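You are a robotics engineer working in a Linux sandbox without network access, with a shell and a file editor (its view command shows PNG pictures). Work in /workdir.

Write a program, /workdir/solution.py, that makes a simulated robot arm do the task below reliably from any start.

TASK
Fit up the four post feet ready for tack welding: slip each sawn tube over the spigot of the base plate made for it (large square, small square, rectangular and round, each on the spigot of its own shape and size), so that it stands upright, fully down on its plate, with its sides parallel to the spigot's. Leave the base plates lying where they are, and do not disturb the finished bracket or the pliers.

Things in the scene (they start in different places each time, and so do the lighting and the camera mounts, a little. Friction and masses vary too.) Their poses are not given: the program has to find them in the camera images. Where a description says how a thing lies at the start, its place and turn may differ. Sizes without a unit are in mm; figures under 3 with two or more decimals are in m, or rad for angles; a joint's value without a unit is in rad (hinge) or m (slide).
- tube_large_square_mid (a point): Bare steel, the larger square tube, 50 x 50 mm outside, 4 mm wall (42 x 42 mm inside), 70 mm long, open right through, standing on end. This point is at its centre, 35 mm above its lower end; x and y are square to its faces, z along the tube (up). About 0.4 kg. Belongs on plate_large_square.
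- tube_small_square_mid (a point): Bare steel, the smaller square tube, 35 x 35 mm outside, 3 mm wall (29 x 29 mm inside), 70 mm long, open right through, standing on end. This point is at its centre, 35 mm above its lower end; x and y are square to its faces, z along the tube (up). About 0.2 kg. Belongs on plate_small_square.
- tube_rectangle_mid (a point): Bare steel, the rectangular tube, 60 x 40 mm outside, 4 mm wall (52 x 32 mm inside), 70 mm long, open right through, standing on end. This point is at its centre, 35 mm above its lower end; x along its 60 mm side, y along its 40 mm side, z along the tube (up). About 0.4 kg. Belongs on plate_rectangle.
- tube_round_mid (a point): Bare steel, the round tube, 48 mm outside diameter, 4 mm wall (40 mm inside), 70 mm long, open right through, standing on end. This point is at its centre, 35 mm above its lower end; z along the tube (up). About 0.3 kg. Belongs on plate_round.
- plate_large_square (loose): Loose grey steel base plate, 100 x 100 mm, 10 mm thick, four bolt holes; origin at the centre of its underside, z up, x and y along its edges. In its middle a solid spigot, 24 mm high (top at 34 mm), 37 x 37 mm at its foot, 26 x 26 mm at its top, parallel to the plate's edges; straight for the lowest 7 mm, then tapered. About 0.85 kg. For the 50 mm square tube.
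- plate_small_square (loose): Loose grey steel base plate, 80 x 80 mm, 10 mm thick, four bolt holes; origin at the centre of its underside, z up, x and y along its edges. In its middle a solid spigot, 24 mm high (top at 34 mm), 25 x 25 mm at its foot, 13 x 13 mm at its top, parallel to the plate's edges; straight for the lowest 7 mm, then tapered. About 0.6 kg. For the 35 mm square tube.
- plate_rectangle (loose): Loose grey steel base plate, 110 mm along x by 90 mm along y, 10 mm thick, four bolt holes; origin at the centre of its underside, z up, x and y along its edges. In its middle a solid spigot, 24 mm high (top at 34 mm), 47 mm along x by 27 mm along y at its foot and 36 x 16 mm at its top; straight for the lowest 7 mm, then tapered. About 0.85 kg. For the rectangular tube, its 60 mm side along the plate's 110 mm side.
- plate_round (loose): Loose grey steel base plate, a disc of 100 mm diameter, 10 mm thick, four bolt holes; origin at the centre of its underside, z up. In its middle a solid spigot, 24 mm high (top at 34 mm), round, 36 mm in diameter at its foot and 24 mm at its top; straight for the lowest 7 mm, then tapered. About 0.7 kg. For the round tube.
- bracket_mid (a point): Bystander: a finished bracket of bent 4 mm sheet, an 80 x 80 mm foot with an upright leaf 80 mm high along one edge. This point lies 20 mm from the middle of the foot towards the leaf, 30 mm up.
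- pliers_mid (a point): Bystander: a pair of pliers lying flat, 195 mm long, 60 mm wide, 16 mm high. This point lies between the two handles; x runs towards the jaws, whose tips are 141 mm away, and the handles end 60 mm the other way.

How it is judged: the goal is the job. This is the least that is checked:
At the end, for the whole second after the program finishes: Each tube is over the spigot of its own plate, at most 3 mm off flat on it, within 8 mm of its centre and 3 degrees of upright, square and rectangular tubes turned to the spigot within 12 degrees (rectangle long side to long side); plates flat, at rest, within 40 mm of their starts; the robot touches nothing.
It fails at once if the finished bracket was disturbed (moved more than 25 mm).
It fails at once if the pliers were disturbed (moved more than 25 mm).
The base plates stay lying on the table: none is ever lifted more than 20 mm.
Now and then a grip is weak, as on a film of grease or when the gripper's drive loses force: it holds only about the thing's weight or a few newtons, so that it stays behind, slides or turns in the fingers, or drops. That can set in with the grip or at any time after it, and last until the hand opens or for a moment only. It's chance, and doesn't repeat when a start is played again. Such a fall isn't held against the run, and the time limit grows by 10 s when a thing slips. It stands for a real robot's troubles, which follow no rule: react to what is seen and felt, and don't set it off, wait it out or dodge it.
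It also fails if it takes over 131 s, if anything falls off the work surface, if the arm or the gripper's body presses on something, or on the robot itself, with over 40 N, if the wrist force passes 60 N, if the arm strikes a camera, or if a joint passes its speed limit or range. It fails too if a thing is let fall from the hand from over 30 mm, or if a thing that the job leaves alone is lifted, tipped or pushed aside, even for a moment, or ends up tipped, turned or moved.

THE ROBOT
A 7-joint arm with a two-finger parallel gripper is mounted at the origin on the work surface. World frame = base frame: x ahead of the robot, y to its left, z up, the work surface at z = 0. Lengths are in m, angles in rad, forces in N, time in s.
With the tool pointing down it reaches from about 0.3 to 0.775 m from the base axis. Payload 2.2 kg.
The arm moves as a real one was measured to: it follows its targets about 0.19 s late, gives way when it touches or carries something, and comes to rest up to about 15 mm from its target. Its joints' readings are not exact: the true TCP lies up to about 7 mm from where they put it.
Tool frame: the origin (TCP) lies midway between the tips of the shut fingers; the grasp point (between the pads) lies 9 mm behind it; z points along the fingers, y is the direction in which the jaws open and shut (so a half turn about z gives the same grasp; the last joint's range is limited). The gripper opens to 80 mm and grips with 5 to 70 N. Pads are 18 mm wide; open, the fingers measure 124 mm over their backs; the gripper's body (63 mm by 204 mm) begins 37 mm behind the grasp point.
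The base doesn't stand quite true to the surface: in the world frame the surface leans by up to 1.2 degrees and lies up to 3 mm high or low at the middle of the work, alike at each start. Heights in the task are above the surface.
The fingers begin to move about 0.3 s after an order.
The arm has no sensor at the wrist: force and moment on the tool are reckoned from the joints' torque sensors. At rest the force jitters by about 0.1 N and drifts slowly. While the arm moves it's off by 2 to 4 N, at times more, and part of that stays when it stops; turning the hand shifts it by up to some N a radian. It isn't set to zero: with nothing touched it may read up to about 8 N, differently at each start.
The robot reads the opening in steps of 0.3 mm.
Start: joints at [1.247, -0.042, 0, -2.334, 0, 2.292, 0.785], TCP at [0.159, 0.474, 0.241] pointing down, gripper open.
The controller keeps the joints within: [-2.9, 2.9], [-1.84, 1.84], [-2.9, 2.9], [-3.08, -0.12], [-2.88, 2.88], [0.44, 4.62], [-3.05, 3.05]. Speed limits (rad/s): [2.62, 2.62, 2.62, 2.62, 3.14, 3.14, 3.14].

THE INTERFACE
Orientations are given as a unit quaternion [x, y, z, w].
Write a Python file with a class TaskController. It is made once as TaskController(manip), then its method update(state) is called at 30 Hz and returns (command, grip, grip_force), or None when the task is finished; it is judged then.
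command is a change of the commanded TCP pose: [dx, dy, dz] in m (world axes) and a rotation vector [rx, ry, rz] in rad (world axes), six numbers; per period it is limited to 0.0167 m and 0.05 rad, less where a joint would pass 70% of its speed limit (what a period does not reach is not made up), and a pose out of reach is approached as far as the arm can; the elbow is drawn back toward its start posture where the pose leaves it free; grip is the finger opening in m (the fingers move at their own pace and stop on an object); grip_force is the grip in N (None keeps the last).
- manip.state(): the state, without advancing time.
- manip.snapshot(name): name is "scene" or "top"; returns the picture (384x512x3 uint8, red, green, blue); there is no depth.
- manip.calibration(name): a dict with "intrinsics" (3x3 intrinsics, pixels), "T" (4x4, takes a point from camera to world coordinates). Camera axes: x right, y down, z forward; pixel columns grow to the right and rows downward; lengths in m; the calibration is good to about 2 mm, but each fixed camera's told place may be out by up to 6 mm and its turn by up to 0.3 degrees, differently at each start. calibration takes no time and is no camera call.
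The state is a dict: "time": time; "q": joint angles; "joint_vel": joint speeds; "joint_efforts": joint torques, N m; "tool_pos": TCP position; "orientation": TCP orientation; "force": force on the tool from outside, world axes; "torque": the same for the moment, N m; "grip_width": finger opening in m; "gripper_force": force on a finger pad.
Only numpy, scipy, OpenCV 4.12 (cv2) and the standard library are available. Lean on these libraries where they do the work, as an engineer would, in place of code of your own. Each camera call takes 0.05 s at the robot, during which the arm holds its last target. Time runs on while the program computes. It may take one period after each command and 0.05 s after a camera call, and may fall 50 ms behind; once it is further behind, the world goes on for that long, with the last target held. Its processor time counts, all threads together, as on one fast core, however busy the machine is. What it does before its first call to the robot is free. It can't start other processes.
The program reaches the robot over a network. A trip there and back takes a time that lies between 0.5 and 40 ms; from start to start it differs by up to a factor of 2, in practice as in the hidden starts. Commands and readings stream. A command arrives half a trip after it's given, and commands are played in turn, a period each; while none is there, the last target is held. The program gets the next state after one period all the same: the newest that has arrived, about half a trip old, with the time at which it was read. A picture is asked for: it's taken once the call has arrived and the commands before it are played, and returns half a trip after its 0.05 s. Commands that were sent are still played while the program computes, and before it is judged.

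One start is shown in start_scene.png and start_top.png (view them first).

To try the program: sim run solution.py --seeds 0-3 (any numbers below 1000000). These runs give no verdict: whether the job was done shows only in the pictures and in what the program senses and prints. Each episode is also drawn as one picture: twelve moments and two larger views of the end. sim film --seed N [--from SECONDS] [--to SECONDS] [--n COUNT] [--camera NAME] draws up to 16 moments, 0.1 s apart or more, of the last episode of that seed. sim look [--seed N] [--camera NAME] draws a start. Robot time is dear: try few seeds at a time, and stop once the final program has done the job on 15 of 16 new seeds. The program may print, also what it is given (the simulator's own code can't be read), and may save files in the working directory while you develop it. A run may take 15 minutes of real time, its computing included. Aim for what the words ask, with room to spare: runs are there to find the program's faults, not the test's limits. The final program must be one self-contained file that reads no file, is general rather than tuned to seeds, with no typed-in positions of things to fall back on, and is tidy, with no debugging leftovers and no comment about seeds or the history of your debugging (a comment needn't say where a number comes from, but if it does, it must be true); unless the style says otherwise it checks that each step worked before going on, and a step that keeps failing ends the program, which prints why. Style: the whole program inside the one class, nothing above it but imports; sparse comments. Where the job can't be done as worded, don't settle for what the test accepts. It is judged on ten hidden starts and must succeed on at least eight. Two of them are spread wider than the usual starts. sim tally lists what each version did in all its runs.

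View /workdir/start_scene.png

View /workdir/start_top.png

```bash
cd /workdir; ls -la; sim --help; sim run --help; sim look --help; sim film --help; nproc; python3 -c "import numpy,scipy,cv2;print(numpy.__version__,scipy.__version__,cv2.__version__)"
```

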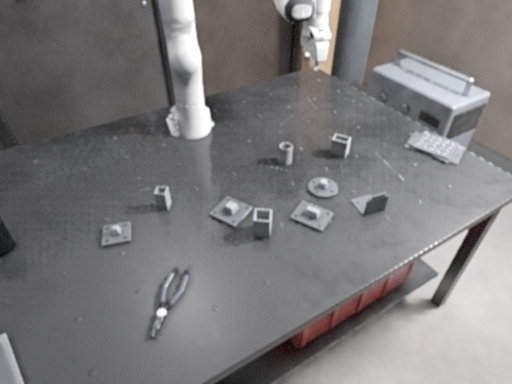

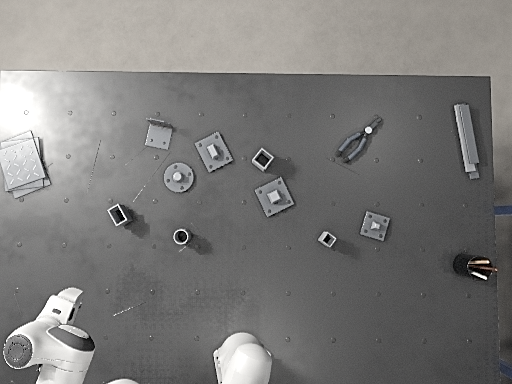

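```text
total 520
drwxr-xr-x  3 agent agent   4096 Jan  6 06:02 .
drwxr-xr-x 23 root  root    4096 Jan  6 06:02 ..
drwxr-xr-x  2 agent agent   4096 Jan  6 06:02 pics
-rw-r--r--  1 agent agent 251891 Jan  1  1970 start_scene.png
-rw-r--r--  1 agent agent 263021 Jan  1  1970 start_top.png
usage: sim [-h] {run,look,film,tally} ...

positional arguments:
  {run,look,film,tally}

options:
  -h, --help            show this help message and exit
usage: sim run [-h] [--seeds SEEDS] [--film] program

positional arguments:
  program

options:
  -h, --help     show this help message and exit
  --seeds SEEDS
  --film
usage: sim look [-h] [--seed SEED] [--camera CAMERA]

options:
  -h, --help       show this help message and exit
  --seed SEED
  --camera CAMERA
usage: sim film [-h] [--seed SEED] [--from START] [--to STOP] [--n N]
                [--camera CAMERA]

options:
  -h, --help       show this help message and exit
  --seed SEED
  --from START
  --to STOP
  --n N
  --camera CAMERA
4
2.3.5 1.16.1 4.12.0
```

```bash
cd /workdir; mkdir -p data; cat > grab.py <<'E'
import numpy as np, pickle, time, os
class TaskController:
    def __init__(s,m):
        s.m=m
    def update(s,st):
        m=s.m
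        d={'st':st}
        for c in('top','scene'):
            d[c]=[m.snapshot(c) for _ in range(3)]
            d[c+'_cal']=m.calibration(c)
        n=len([f for f in os.listdir('/workdir/data') if f.startswith('g')])
        pickle.dump(d,open(f'/workdir/data/g{n}.pkl','wb'))
        np.set_printoptions(precision=4,suppress=True)
        print(n,st,d['top_cal'],d['scene_cal'],m.state()['time'])
        return None
E
time sim run grab.py --seeds 0-1; ls data pics; sim look --seed 2 --camera top; sim tally
```

```text
seed 0: ran (1.63 s)
  peaks (forces smoothed over 0.04 s; joint_speed as a share of its limit): {'wrist_N': 0.03, 'joint_speed': 0.0}
  printed:
    1 {'time': 0.0, 'q': array([ 1.2469, -0.0401,  0.0001, -2.335 , -0.    ,  2.2921,  0.7854]), 'joint_vel': array([-0.0011, -0.0002, -0.0009,  0.0001,  0.0006,  0.0017,  0.0003]), 'joint_efforts': array([  0.3974, -27.7261,   0.3492,  21.2491,   0.6881,   2.0559,
            -0.0923]), 'tool_pos': array([0.1589, 0.4735, 0.24  ]), 'orientation': array([ 0.8118,  0.5839, -0.0011,  0.0008]), 'force': array([ 1.9224,  1.6001, -2.5465]), 'torque': array([ 0.2012, -0.4359, -0.1232]), 'gripper_force': 0.0, 'grip_width': 0.080605} {'intrinsics': array([[440.0365,   0.    , 245.5751],
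           [  0.    , 440.0365, 185.325 ],
           [  0.    ,   0.    ,   1.    ]]), 'T': array([[-0.0072, -0.9983,  0.0577,  0.4652],
           [-0.9999,  0.0066, -0.012 , -0.0047],
           [ 0.0116, -0.0578, -0.9983,  1.489 ],
           [ 0.    ,  0.    ,  0.    ,  1.    ]])} {'intrinsics': array([[372.2068,   0.    , 256.3847],
           [  0.    , 372.2068, 191.026 ],
           [  0.    ,   0.    ,   1.    ]]), 'T': array([[ 0.51  ,  0.5709, -0.6435,  1.3061],
           [ 0.8601, -0.3506,  0.3706, -0.4507],
           [-0.014 , -0.7424, -0.6698,  0.8488],
           [ 0.    ,  0.    ,  0.    ,  1.    ]])} 0.3333
seed 1: ran (1.64 s)
  peaks (forces smoothed over 0.04 s; joint_speed as a share of its limit): {'wrist_N': 0.03, 'joint_speed': 0.0}
  printed:
    0 {'time': 0.0, 'q': array([ 1.2469, -0.0401,  0.0001, -2.335 ,  0.    ,  2.2921,  0.7854]), 'joint_vel': array([-0.001 ,  0.0002,  0.0013,  0.001 ,  0.0007,  0.0008,  0.0006]), 'joint_efforts': array([  0.0633, -27.1643,   0.0307,  22.4556,   0.4174,   2.9089,
            -0.0943]), 'tool_pos': array([0.1589, 0.4735, 0.24  ]), 'orientation': array([ 0.8118,  0.5839, -0.0011,  0.0008]), 'force': array([-0.3405, -3.019 , -0.6969]), 'torque': array([-0.1221,  0.0304, -0.1173]), 'gripper_force': 0.0, 'grip_width': 0.080605} {'intrinsics': array([[440.0365,   0.    , 245.5751],
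           [  0.    , 440.0365, 185.325 ],
           [  0.    ,   0.    ,   1.    ]]), 'T': array([[-0.0201, -0.9977,  0.0653,  0.448 ],
           [-0.9998,  0.0196, -0.0085,  0.0061],
           [ 0.0072, -0.0655, -0.9978,  1.5102],
           [ 0.    ,  0.    ,  0.    ,  1.    ]])} {'intrinsics': array([[372.2068,   0.    , 256.3847],
           [  0.    , 372.2068, 191.026 ],
           [  0.    ,   0.    ,   1.    ]]), 'T': array([[ 0.5303,  0.5456, -0.649 ,  1.3082],
           [ 0.8478, -0.35  ,  0.3985, -0.4725],
           [-0.0098, -0.7615, -0.6481,  0.8106],
           [ 0.    ,  0.    ,  0.    ,  1.    ]])} 0.3417
2 run
data:
g0.pkl
g1.pkl

pics:
picture: /workdir/pics/look_1.png
version 1, grab.py: 2 runs, on seeds 0-1; peak wrist force 0 N, highest fall 0 mm, largest shift of a thing to be left alone 0 mm
The program as it stands hasn't run.

real	0m7.658s
user	0m0.054s
sys	0m0.017s
```

```bash
cd /workdir; sed -i "s/n=len(.*/n=int(abs(d['top_cal']['T'][0,3])*1e7)%100000/" grab.py; rm data/*; sim run grab.py --seeds 0-15 | grep -A2 -E "^seed" | grep -E "^seed" | head -3; ls data; cat > v.py <<'E'
import pickle,glob,cv2,numpy as np
fs=sorted(glob.glob('data/g*.pkl'))
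D=[pickle.load(open(f,'rb')) for f in fs]
for c in('top','scene'):
    im=np.vstack([np.hstack([D[r*4+k][c][0] for k in range(4)]) for r in range(4)])
    cv2.imwrite(f'pics/all_{c}.png',im[...,::-1])
d=D[0]
cv2.imwrite('pics/z.png',cv2.resize(d['top'][0][90:290,90:420,::-1],None,fx=5,fy=5,interpolation=cv2.INTER_CUBIC))
cv2.imwrite('pics/z2.png',cv2.resize(d['scene'][0][110:330,80:420,::-1],None,fx=5,fy=5,interpolation=cv2.INTER_CUBIC))
for d in D: print(np.std(d['top'][0].astype(float)-d['top'][1]),np.std(d['scene'][0].astype(float)-d['scene'][1]),d['top_cal']['T'][:3,3],d['scene_cal']['T'][:3,3])
E
python3 v.py
```

View /workdir/pics/all_top.png

View /workdir/pics/all_scene.png

View /workdir/pics/z.png

View /workdir/pics/z2.png

```text
seed 0: ran (1.63 s)
seed 1: ran (1.64 s)
seed 2: ran (1.63 s)
g24445.pkl
g26102.pkl
g45682.pkl
g50271.pkl
g50498.pkl
g51872.pkl
g51910.pkl
g55559.pkl
g75136.pkl
g78433.pkl
g80472.pkl
g84928.pkl
g91537.pkl
g91628.pkl
g95652.pkl
g99232.pkl
3.182990738034271 2.6736406019161425 [0.4824445  0.00328884 1.51629173] [ 1.33009574 -0.44970241  0.83771763]
3.0585166441140523 2.820390067925446 [0.47261025 0.00630096 1.51601281] [ 1.32442206 -0.46012726  0.8355704 ]
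3.077922749583121 2.9459237332632346 [ 0.44456829 -0.00350536  1.49438951] [ 1.29969205 -0.46828651  0.80999594]
3.0164695413005167 2.6991836831060687 [ 0.48502719 -0.00353294  1.51996254] [ 1.30899723 -0.44596645  0.8327643 ]
3.0463304407393834 2.9596839518397 [ 0.48504985 -0.00814043  1.50319232] [ 1.30764972 -0.45658498  0.84132278]
2.971447730829723 3.1805753652248048 [ 0.46518722 -0.00470404  1.48896823] [ 1.306116   -0.45071095  0.84875013]
2.827192083273319 2.4923800151102338 [ 0.45519108 -0.00195286  1.52073362] [ 1.30059298 -0.43444414  0.83371144]
2.7778326807602283 2.619962446166928 [0.45555596 0.01008127 1.51533852] [ 1.30758578 -0.4756946   0.82050183]
2.956677841590448 2.612707779100483 [0.4675137  0.01262754 1.50299715] [ 1.31254614 -0.44497368  0.84426866]
3.0121003047119 2.5863161929658576 [0.45784334 0.017834   1.50099031] [ 1.31220341 -0.46305894  0.83464086]
2.8153126403722317 2.3429300527282373 [0.44804721 0.006083   1.51021905] [ 1.30824702 -0.47251291  0.81055205]
3.091387486368002 2.532635764922144 [0.45849282 0.00543409 1.51473782] [ 1.31318777 -0.44396038  0.82127113]
3.3293336655659997 2.5841526874147256 [0.47915375 0.0056294  1.5071631 ] [ 1.3245285  -0.46117117  0.8277351 ]
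2.8957604668560295 3.0232190545491484 [ 0.44916289 -0.00698496  1.5137218 ] [ 1.32198534 -0.4350491   0.83499854]
3.0237359950844884 2.833351906254572 [0.45956526 0.02309027 1.51515777] [ 1.32517471 -0.44470031  0.8341258 ]
3.213022182495795 3.0223557801195096 [0.47992321 0.01450185 1.50545684] [ 1.33873676 -0.45189582  0.80882988]
```

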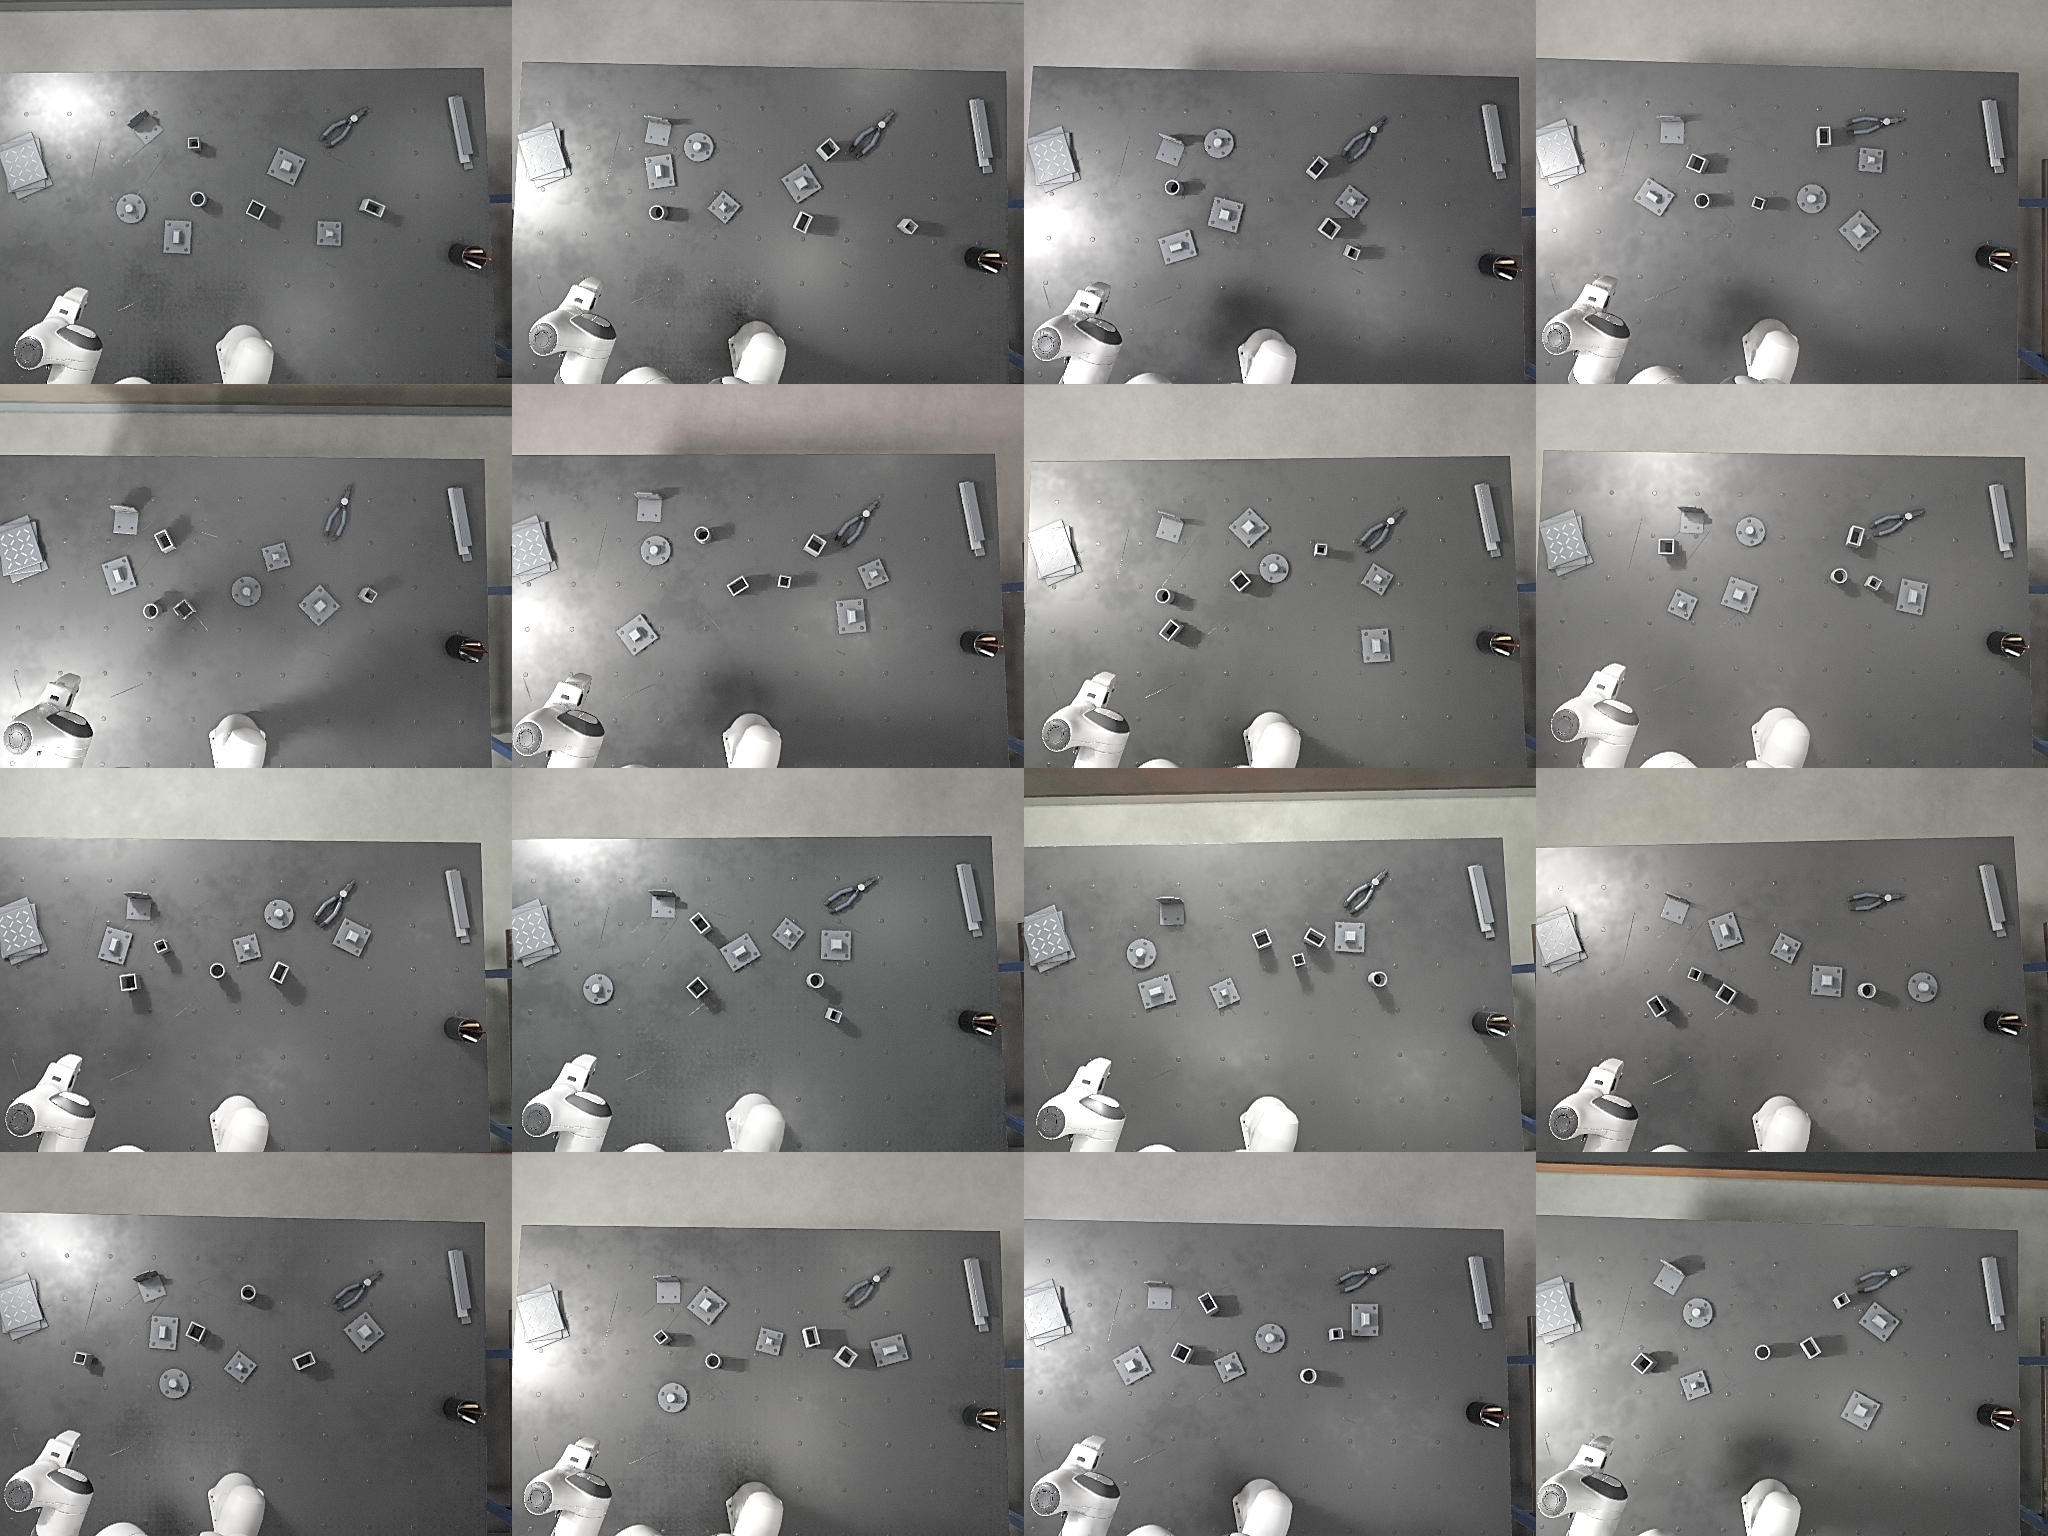

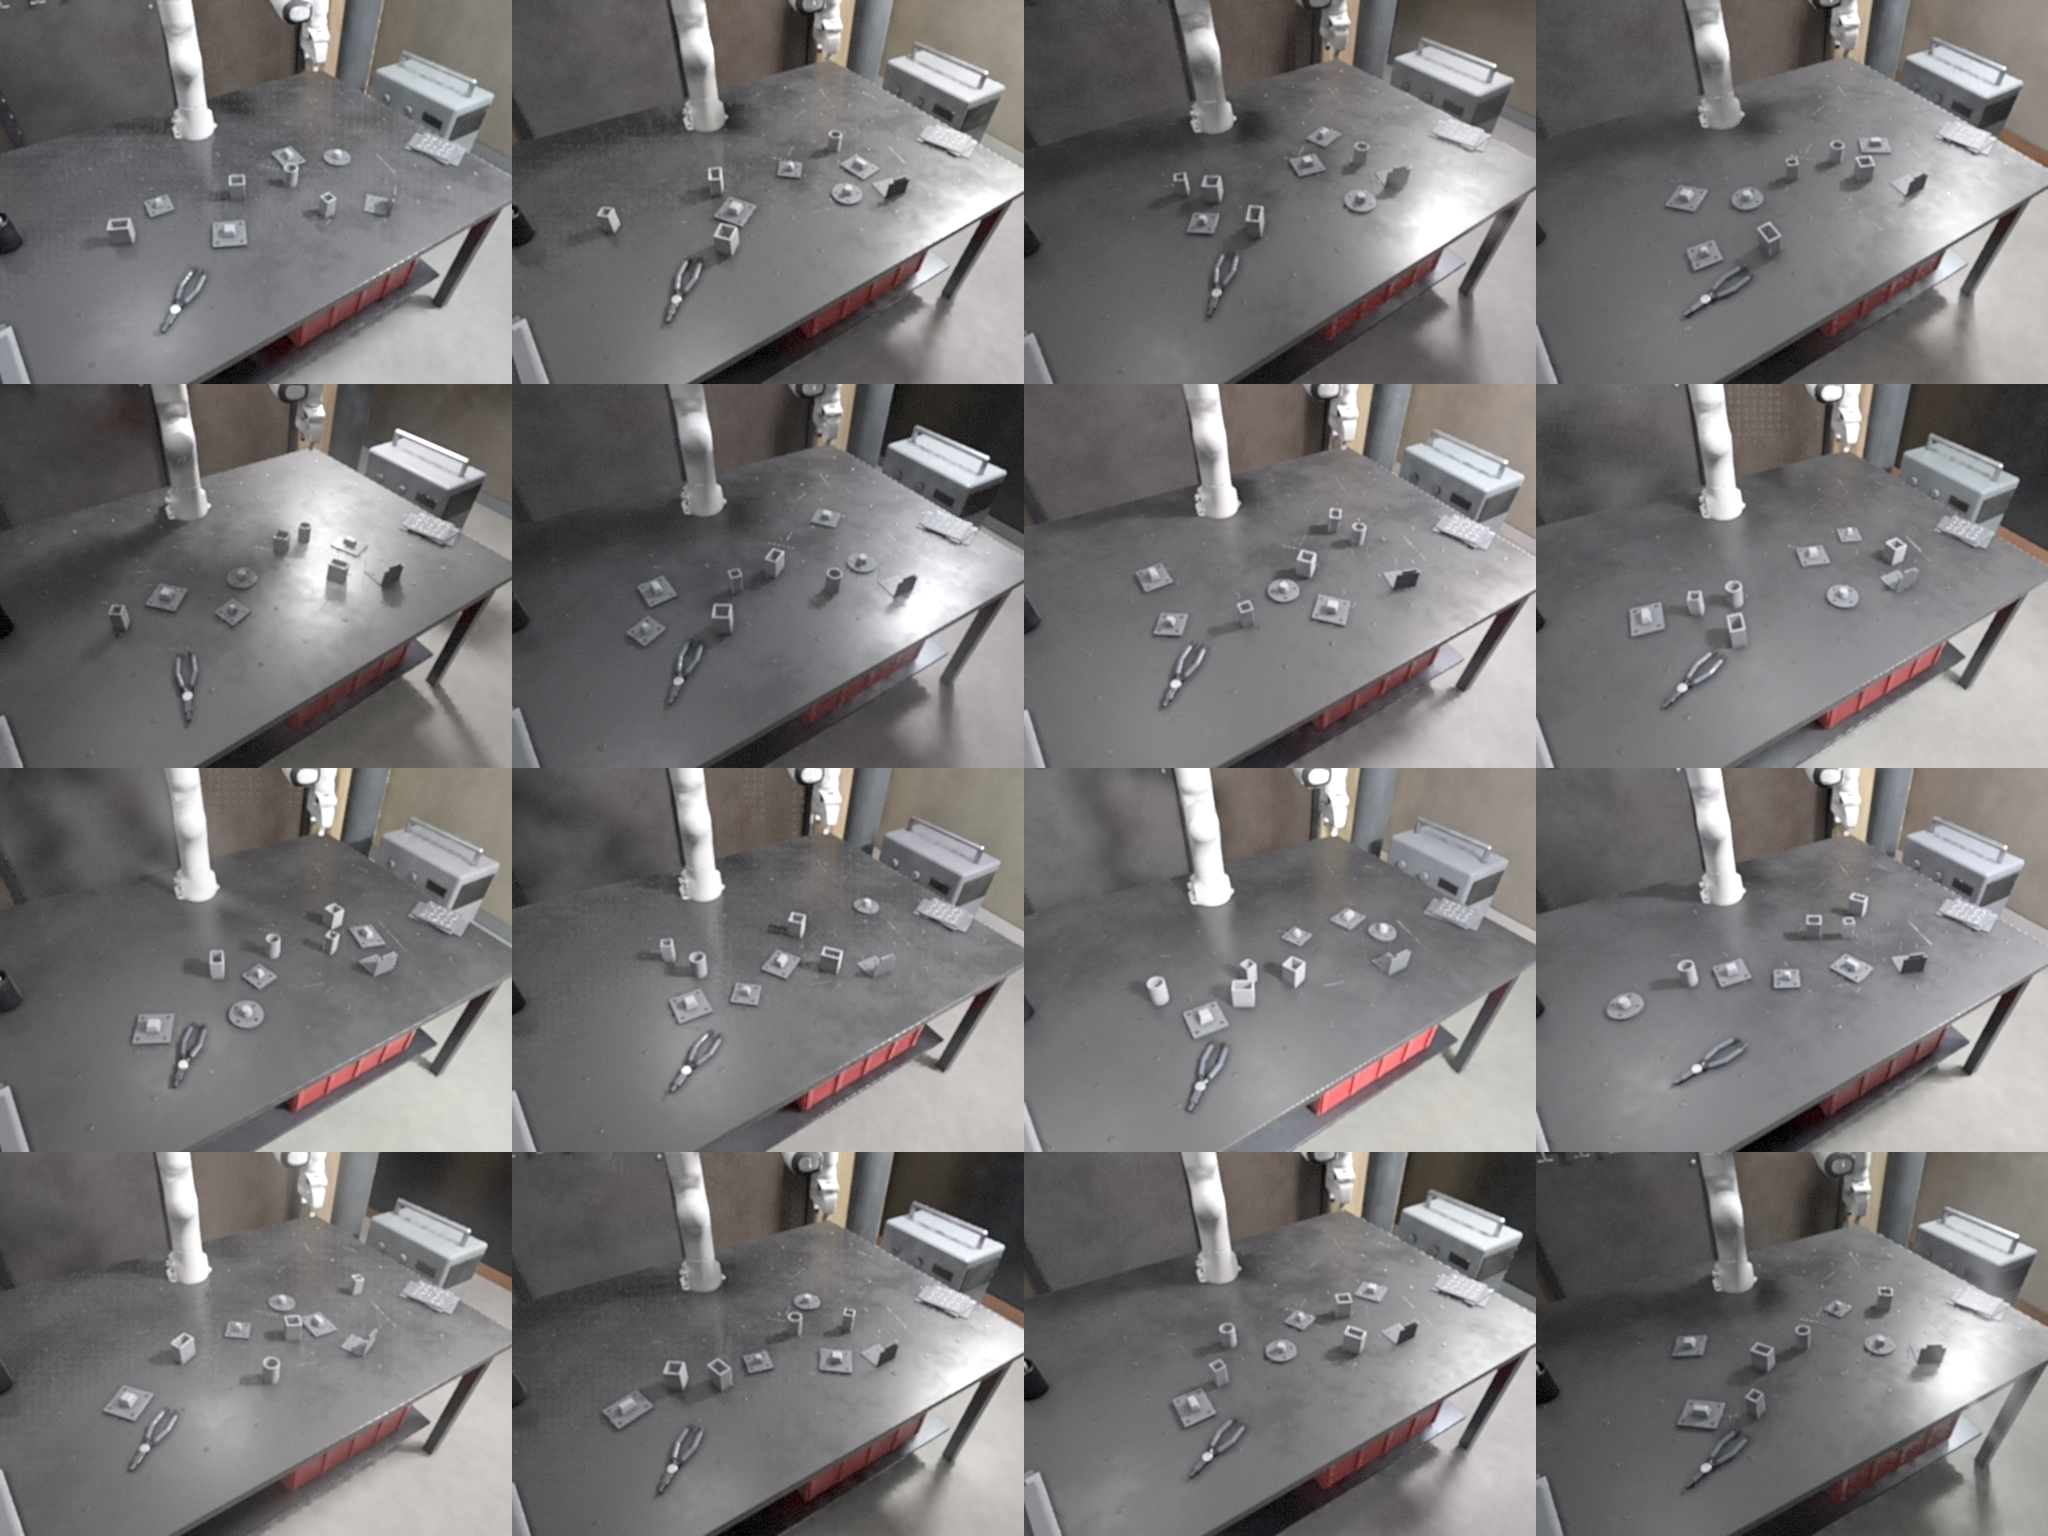

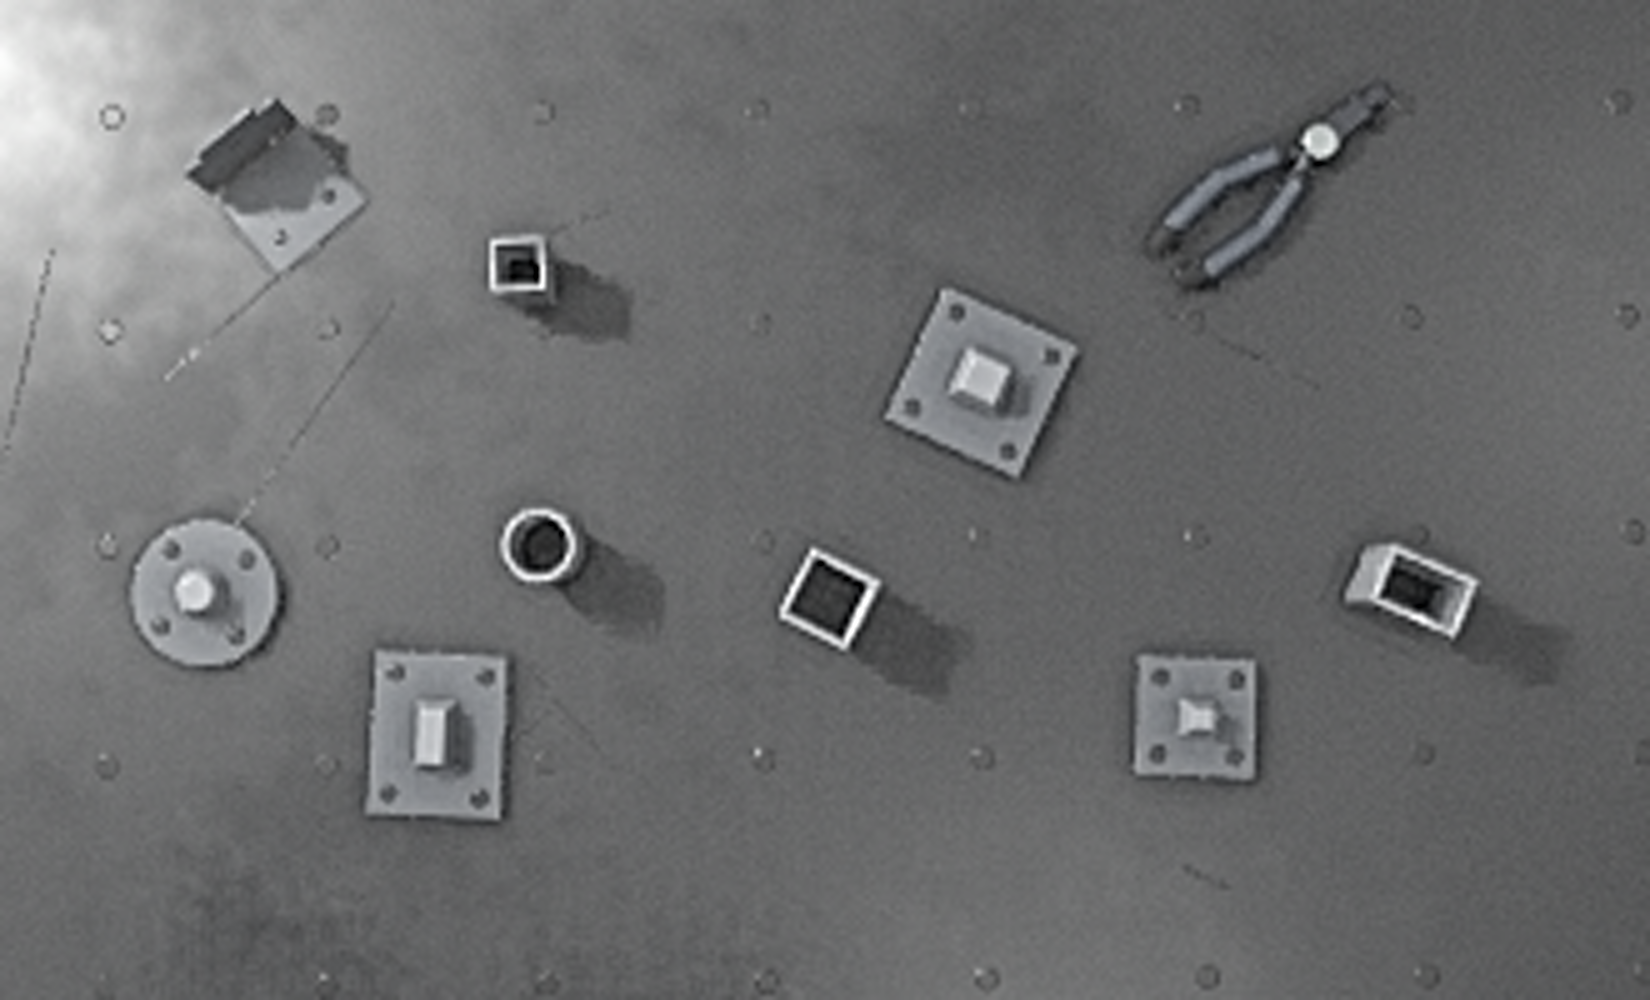

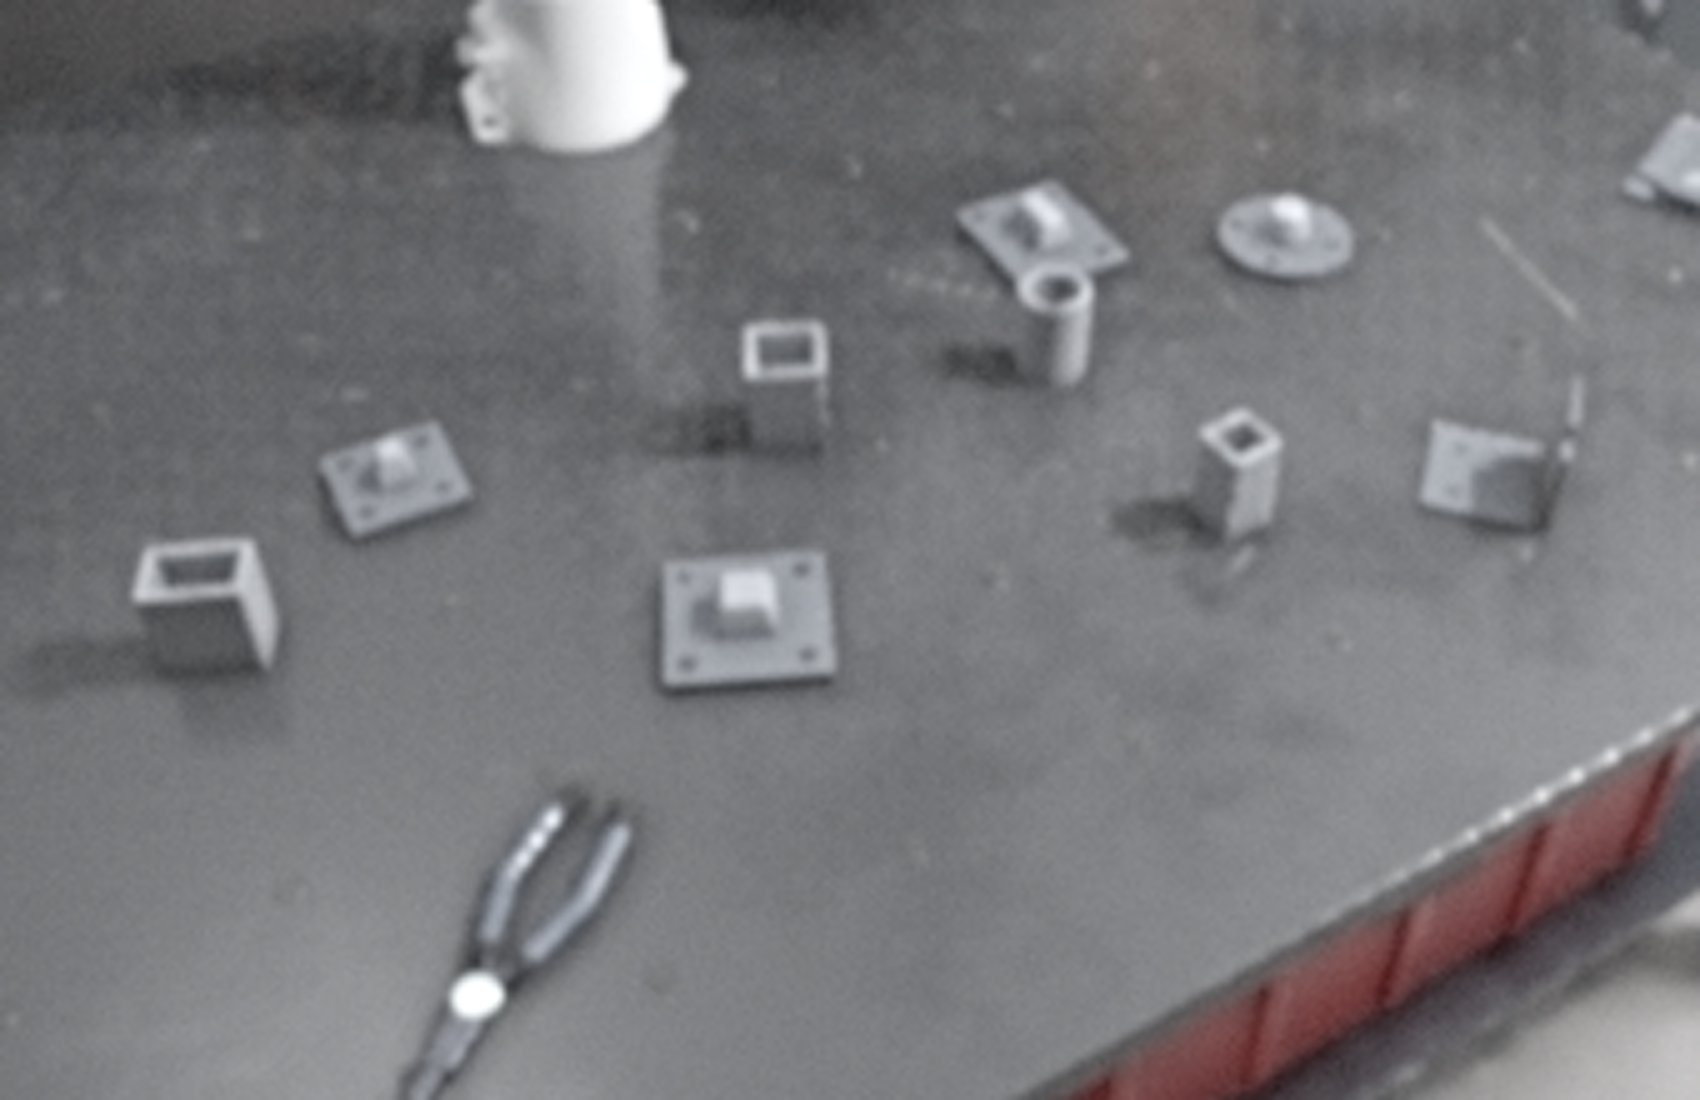

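```bash
cd /workdir; cat > per.py <<'E'
import cv2
import numpy as np
from scipy import ndimage, optimize
from scipy.spatial.transform import Rotation

class P:
    PARTS = {
        "small square": dict(tube=(.035, .035), wall=.003, plate=(.08, .08), tip=(.013, .013), turn=np.pi / 2),
        "large square": dict(tube=(.05, .05), wall=.004, plate=(.1, .1), tip=(.026, .026), turn=np.pi / 2),
        "rectangle": dict(tube=(.06, .04), wall=.004, plate=(.11, .09), tip=(.036, .016), turn=np.pi),
        "round": dict(tube=(.048, .048), wall=.004, plate=(.1, .1), tip=(.024, .024), turn=np.pi / 2),
    }
    LENGTH, THICK, SPIGOT = .07, .01, .034
    CELL=.0025
    def __init__(self,cal):
        self.cal=cal
        cv2.setNumThreads(1)
        self.grid=np.stack(np.meshgrid(np.arange(.1,.86,self.CELL),np.arange(-.66,.66,self.CELL),indexing='ij'),-1)
    def table(self,xy):
        return 0*xy[...,0]
    def project(self,cam,pts):
        c=self.cal[cam]
        w=np.array(pts,float); w[...,2]+=self.table(w)
        p=(w-c['T'][:3,3])@c['T'][:3,:3]@c['intrinsics'].T
        return p[...,:2]/p[...,2:]
    def prep(self,ims):
        g=np.mean(ims,axis=(0,3)).astype(np.float32)
        self.img=np.log(g+20)
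        self.spl=ndimage.spline_filter(self.img)
    def sample(self,pts):
        uv=self.project('top',pts)
        return ndimage.map_coordinates(self.spl,[uv[...,1],uv[...,0]],prefilter=False,mode='nearest')
    @staticmethod
    def outline(name,size,grow,z,n=12):
        a,b=np.array(size)/2
        if name=='round':
            t=np.arange(4*n)*np.pi/2/n
            return np.c_[(a+grow)*np.cos(t),(a+grow)*np.sin(t),np.full(4*n,z)]
        s,o=np.linspace(-.82,.82,n),np.ones(n)
        return np.c_[np.r_[a*s,a*s,(a+grow)*o,-(a+grow)*o],np.r_[(b+grow)*o,-(b+grow)*o,b*s,b*s],np.full(4*n,z)]
    def pattern(self,kind,name):
        """Pairs of points: bright, dark; groups."""
        p=self.PARTS[name]
        if kind=='tube':
            mid=np.array(p['tube'])-p['wall']
            rim,inner,outer=(self.outline(name,mid,g,self.LENGTH) for g in (0,-.0045,.0045))
            bore=self.outline(name,mid*.3,0,self.LENGTH,6)
            return np.array([np.r_[rim,rim,rim[::2]],np.r_[inner,outer,bore]])
        inner,outer=(self.outline(name,p['plate'],g,self.THICK,18) for g in (-.0022,.0022))
        at=np.array(p['plate'])/2-.014
        if name=='round': at=at/np.sqrt(2)
        holes=np.array([[i*at[0],j*at[1],self.THICK] for i in(-1,1) for j in(-1,1)])[:,None]
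        ring,hole=((holes+self.outline('round',(d,d),0,0,2)).reshape(-1,3) for d in(.016,.006))
        tip=self.outline(name,np.array(p['tip'])-.004,0,self.SPIGOT,6)
        face=self.outline(name,np.array(p['tip'])+.026,0,self.THICK,6)
        return np.array([np.r_[inner,ring,tip],np.r_[outer,hole,face]])
    @staticmethod
    def placed(pts,pose):
        c,s=np.cos(pose[2]),np.sin(pose[2])
        return pts@np.array([[c,s,0],[-s,c,0],[0,0,1]])+[pose[0],pose[1],0]
    def refine(self,pat,pose,sat):
        unit=np.array([.002,.002,.05])
        def con(v):
            b,d=self.sample(self.placed(pat,pose+v*unit)); return b-d
        r=optimize.minimize(lambda v:-np.tanh(con(v)/(4*sat)).mean(),np.zeros(3),method='Nelder-Mead',options=dict(initial_simplex=np.r_[np.zeros((1,3)),np.eye(3)],xatol=.04,fatol=1))
        return pose+r.x*unit,np.tanh(con(r.x)/sat).mean()
    def search(self,kind,name,n=4):
        pat=self.pattern(kind,name)
        z=pat[0,0,2]
        uv=self.project('top',np.dstack([self.grid,np.full(self.grid.shape[:2],z)])).astype(np.float32)
        hp=np.tanh((self.img-cv2.GaussianBlur(self.img,(0,0),2))/(.3 if kind=='tube' else .08))
        flat=cv2.remap(hp,uv,None,cv2.INTER_LINEAR)
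        yaws=np.arange(0,self.PARTS[name]['turn'],np.radians(7.5 if kind=='tube' else 4.5))
        h=int(np.linalg.norm(pat[...,:2],axis=-1).max()/self.CELL)+1
        bins=(np.arange(-h,h+2)-.5)*self.CELL
        sc=[]
        for y in yaws:
            b,d=(np.histogram2d(q[:,0],q[:,1],[bins,bins])[0] for q in self.placed(pat,(0,0,y)))
            sc.append(cv2.filter2D(flat,-1,b-d))
        sc=np.array(sc);best=sc.max(0);out=[]
        for _ in range(n):
            i,j=np.unravel_index(best.argmax(),best.shape)
            cv2.circle(best,(int(j),int(i)),12,-1e3,-1)
            out.append(self.refine(pat,np.r_[self.grid[i,j],yaws[sc[:,i,j].argmax()]],.3 if kind=='tube' else .1))
        return sorted(out,key=lambda o:-o[1])
if __name__=='__main__':
    import pickle,glob,time
    tiles=[]
    for f in sorted(glob.glob('data/g*.pkl')):
        d=pickle.load(open(f,'rb'));p=P({'top':d['top_cal'],'scene':d['scene_cal']});p.prep(d['top']);t=time.process_time();s='';row=[]
        for kind in('tube','plate'):
            for name in p.PARTS:
                o=p.search(kind,name);s+=' | %.2f %.2f r%.2f'%(o[0][1],o[1][1],np.hypot(*o[0][0][:2]))
                pts=p.project('top',p.placed(p.pattern(kind,name),o[0][0]));c=pts[0].mean(0).astype(int)
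                im=cv2.resize(d['top'][0][c[1]-24:c[1]+24,c[0]-24:c[0]+24],None,fx=5,fy=5,interpolation=cv2.INTER_CUBIC)
                for q in (pts[0] if kind=='tube' else pts.mean(0)[:104]): cv2.circle(im,tuple(((q-c+24.5)*5).astype(int).tolist()),1,(0,0,255),-1)
                row.append(im)
        tiles.append(np.hstack(row));print(s,'%.2f'%(time.process_time()-t))
    cv2.imwrite('pics/z.png',np.vstack(tiles[:7]))
E
OMP_NUM_THREADS=1 python3 per.py
```

View /workdir/pics/z.png

```text
 | 0.98 0.68 r0.71 | 1.00 0.52 r0.47 | 0.95 0.64 r0.64 | 0.99 0.45 r0.53 | 1.00 0.55 r0.48 | 1.00 0.29 r0.63 | 1.00 0.33 r0.44 | 0.98 0.48 r0.61 3.16
 | 0.86 0.58 r0.64 | 0.93 0.54 r0.70 | 0.90 0.67 r0.44 | 0.99 0.56 r0.55 | 0.99 0.48 r0.47 | 1.00 0.32 r0.56 | 0.99 0.47 r0.66 | 1.00 0.42 r0.69 3.04
 | 0.94 0.75 r0.43 | 0.89 0.67 r0.45 | 0.93 0.57 r0.63 | 0.99 0.53 r0.62 | 1.00 0.56 r0.57 | 1.00 0.31 r0.47 | 1.00 0.47 r0.45 | 1.00 0.48 r0.71 3.15
 | 0.99 0.73 r0.47 | 0.99 0.56 r0.65 | 0.92 0.68 r0.71 | 1.00 0.54 r0.52 | 1.00 0.46 r0.70 | 0.99 0.31 r0.48 | 0.99 0.46 r0.63 | 1.00 0.39 r0.50 3.07
 | 0.88 0.57 r0.64 | 0.93 0.60 r0.45 | 0.97 0.66 r0.69 | 0.99 0.57 r0.50 | 1.00 0.55 r0.61 | 1.00 0.27 r0.52 | 1.00 0.46 r0.66 | 1.00 0.38 r0.48 3.10
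 | 0.98 0.65 r0.52 | 0.94 0.64 r0.66 | 1.00 0.70 r0.50 | 0.98 0.40 r0.68 | 1.00 0.51 r0.67 | 0.99 0.25 r0.51 | 1.00 0.37 r0.52 | 1.00 0.50 r0.70 3.00
 | 0.90 0.67 r0.63 | 0.99 0.70 r0.52 | 0.99 0.66 r0.48 | 0.99 0.48 r0.58 | 1.00 0.51 r0.63 | 1.00 0.32 r0.70 | 1.00 0.39 r0.46 | 1.00 0.45 r0.55 3.21
 | 0.93 0.53 r0.58 | 0.98 0.53 r0.72 | 0.90 0.61 r0.69 | 0.95 0.55 r0.55 | 1.00 0.56 r0.53 | 1.00 0.35 r0.47 | 1.00 0.40 r0.63 | 1.00 0.43 r0.68 3.31
 | 0.99 0.63 r0.63 | 0.99 0.51 r0.58 | 0.93 0.67 r0.50 | 1.00 0.53 r0.50 | 1.00 0.50 r0.57 | 1.00 0.43 r0.72 | 1.00 0.40 r0.71 | 1.00 0.44 r0.70 3.19
 | 0.91 0.77 r0.42 | 1.00 0.65 r0.46 | 0.99 0.64 r0.66 | 0.92 0.51 r0.49 | 1.00 0.51 r0.62 | 1.00 0.23 r0.63 | 1.00 0.44 r0.55 | 1.00 0.41 r0.67 3.11
 | 0.99 0.67 r0.53 | 0.99 0.68 r0.59 | 0.99 0.72 r0.61 | 0.94 0.43 r0.58 | 1.00 0.48 r0.44 | 1.00 0.35 r0.66 | 1.00 0.40 r0.57 | 0.98 0.42 r0.70 3.13
 | 0.99 0.62 r0.56 | 1.00 0.62 r0.46 | 1.00 0.64 r0.56 | 0.92 0.51 r0.52 | 1.00 0.48 r0.58 | 1.00 0.32 r0.49 | 1.00 0.43 r0.66 | 1.00 0.43 r0.66 2.88
 | 0.97 0.65 r0.68 | 1.00 0.60 r0.56 | 0.97 0.73 r0.50 | 0.98 0.44 r0.67 | 1.00 0.50 r0.43 | 1.00 0.40 r0.70 | 1.00 0.43 r0.60 | 1.00 0.37 r0.43 3.09
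 | 0.99 0.53 r0.63 | 0.84 0.51 r0.57 | 0.91 0.60 r0.58 | 0.99 0.49 r0.49 | 1.00 0.49 r0.54 | 0.99 0.34 r0.68 | 1.00 0.43 r0.69 | 0.99 0.48 r0.45 2.91
 | 0.94 0.78 r0.62 | 0.99 0.68 r0.57 | 1.00 0.72 r0.69 | 0.89 0.54 r0.45 | 1.00 0.49 r0.47 | 1.00 0.36 r0.63 | 1.00 0.43 r0.71 | 1.00 0.46 r0.55 3.03
 | 0.92 0.79 r0.71 | 0.99 0.47 r0.62 | 0.88 0.71 r0.53 | 1.00 0.52 r0.50 | 1.00 0.51 r0.46 | 0.99 0.29 r0.43 | 1.00 0.39 r0.71 | 1.00 0.44 r0.68 3.15
```

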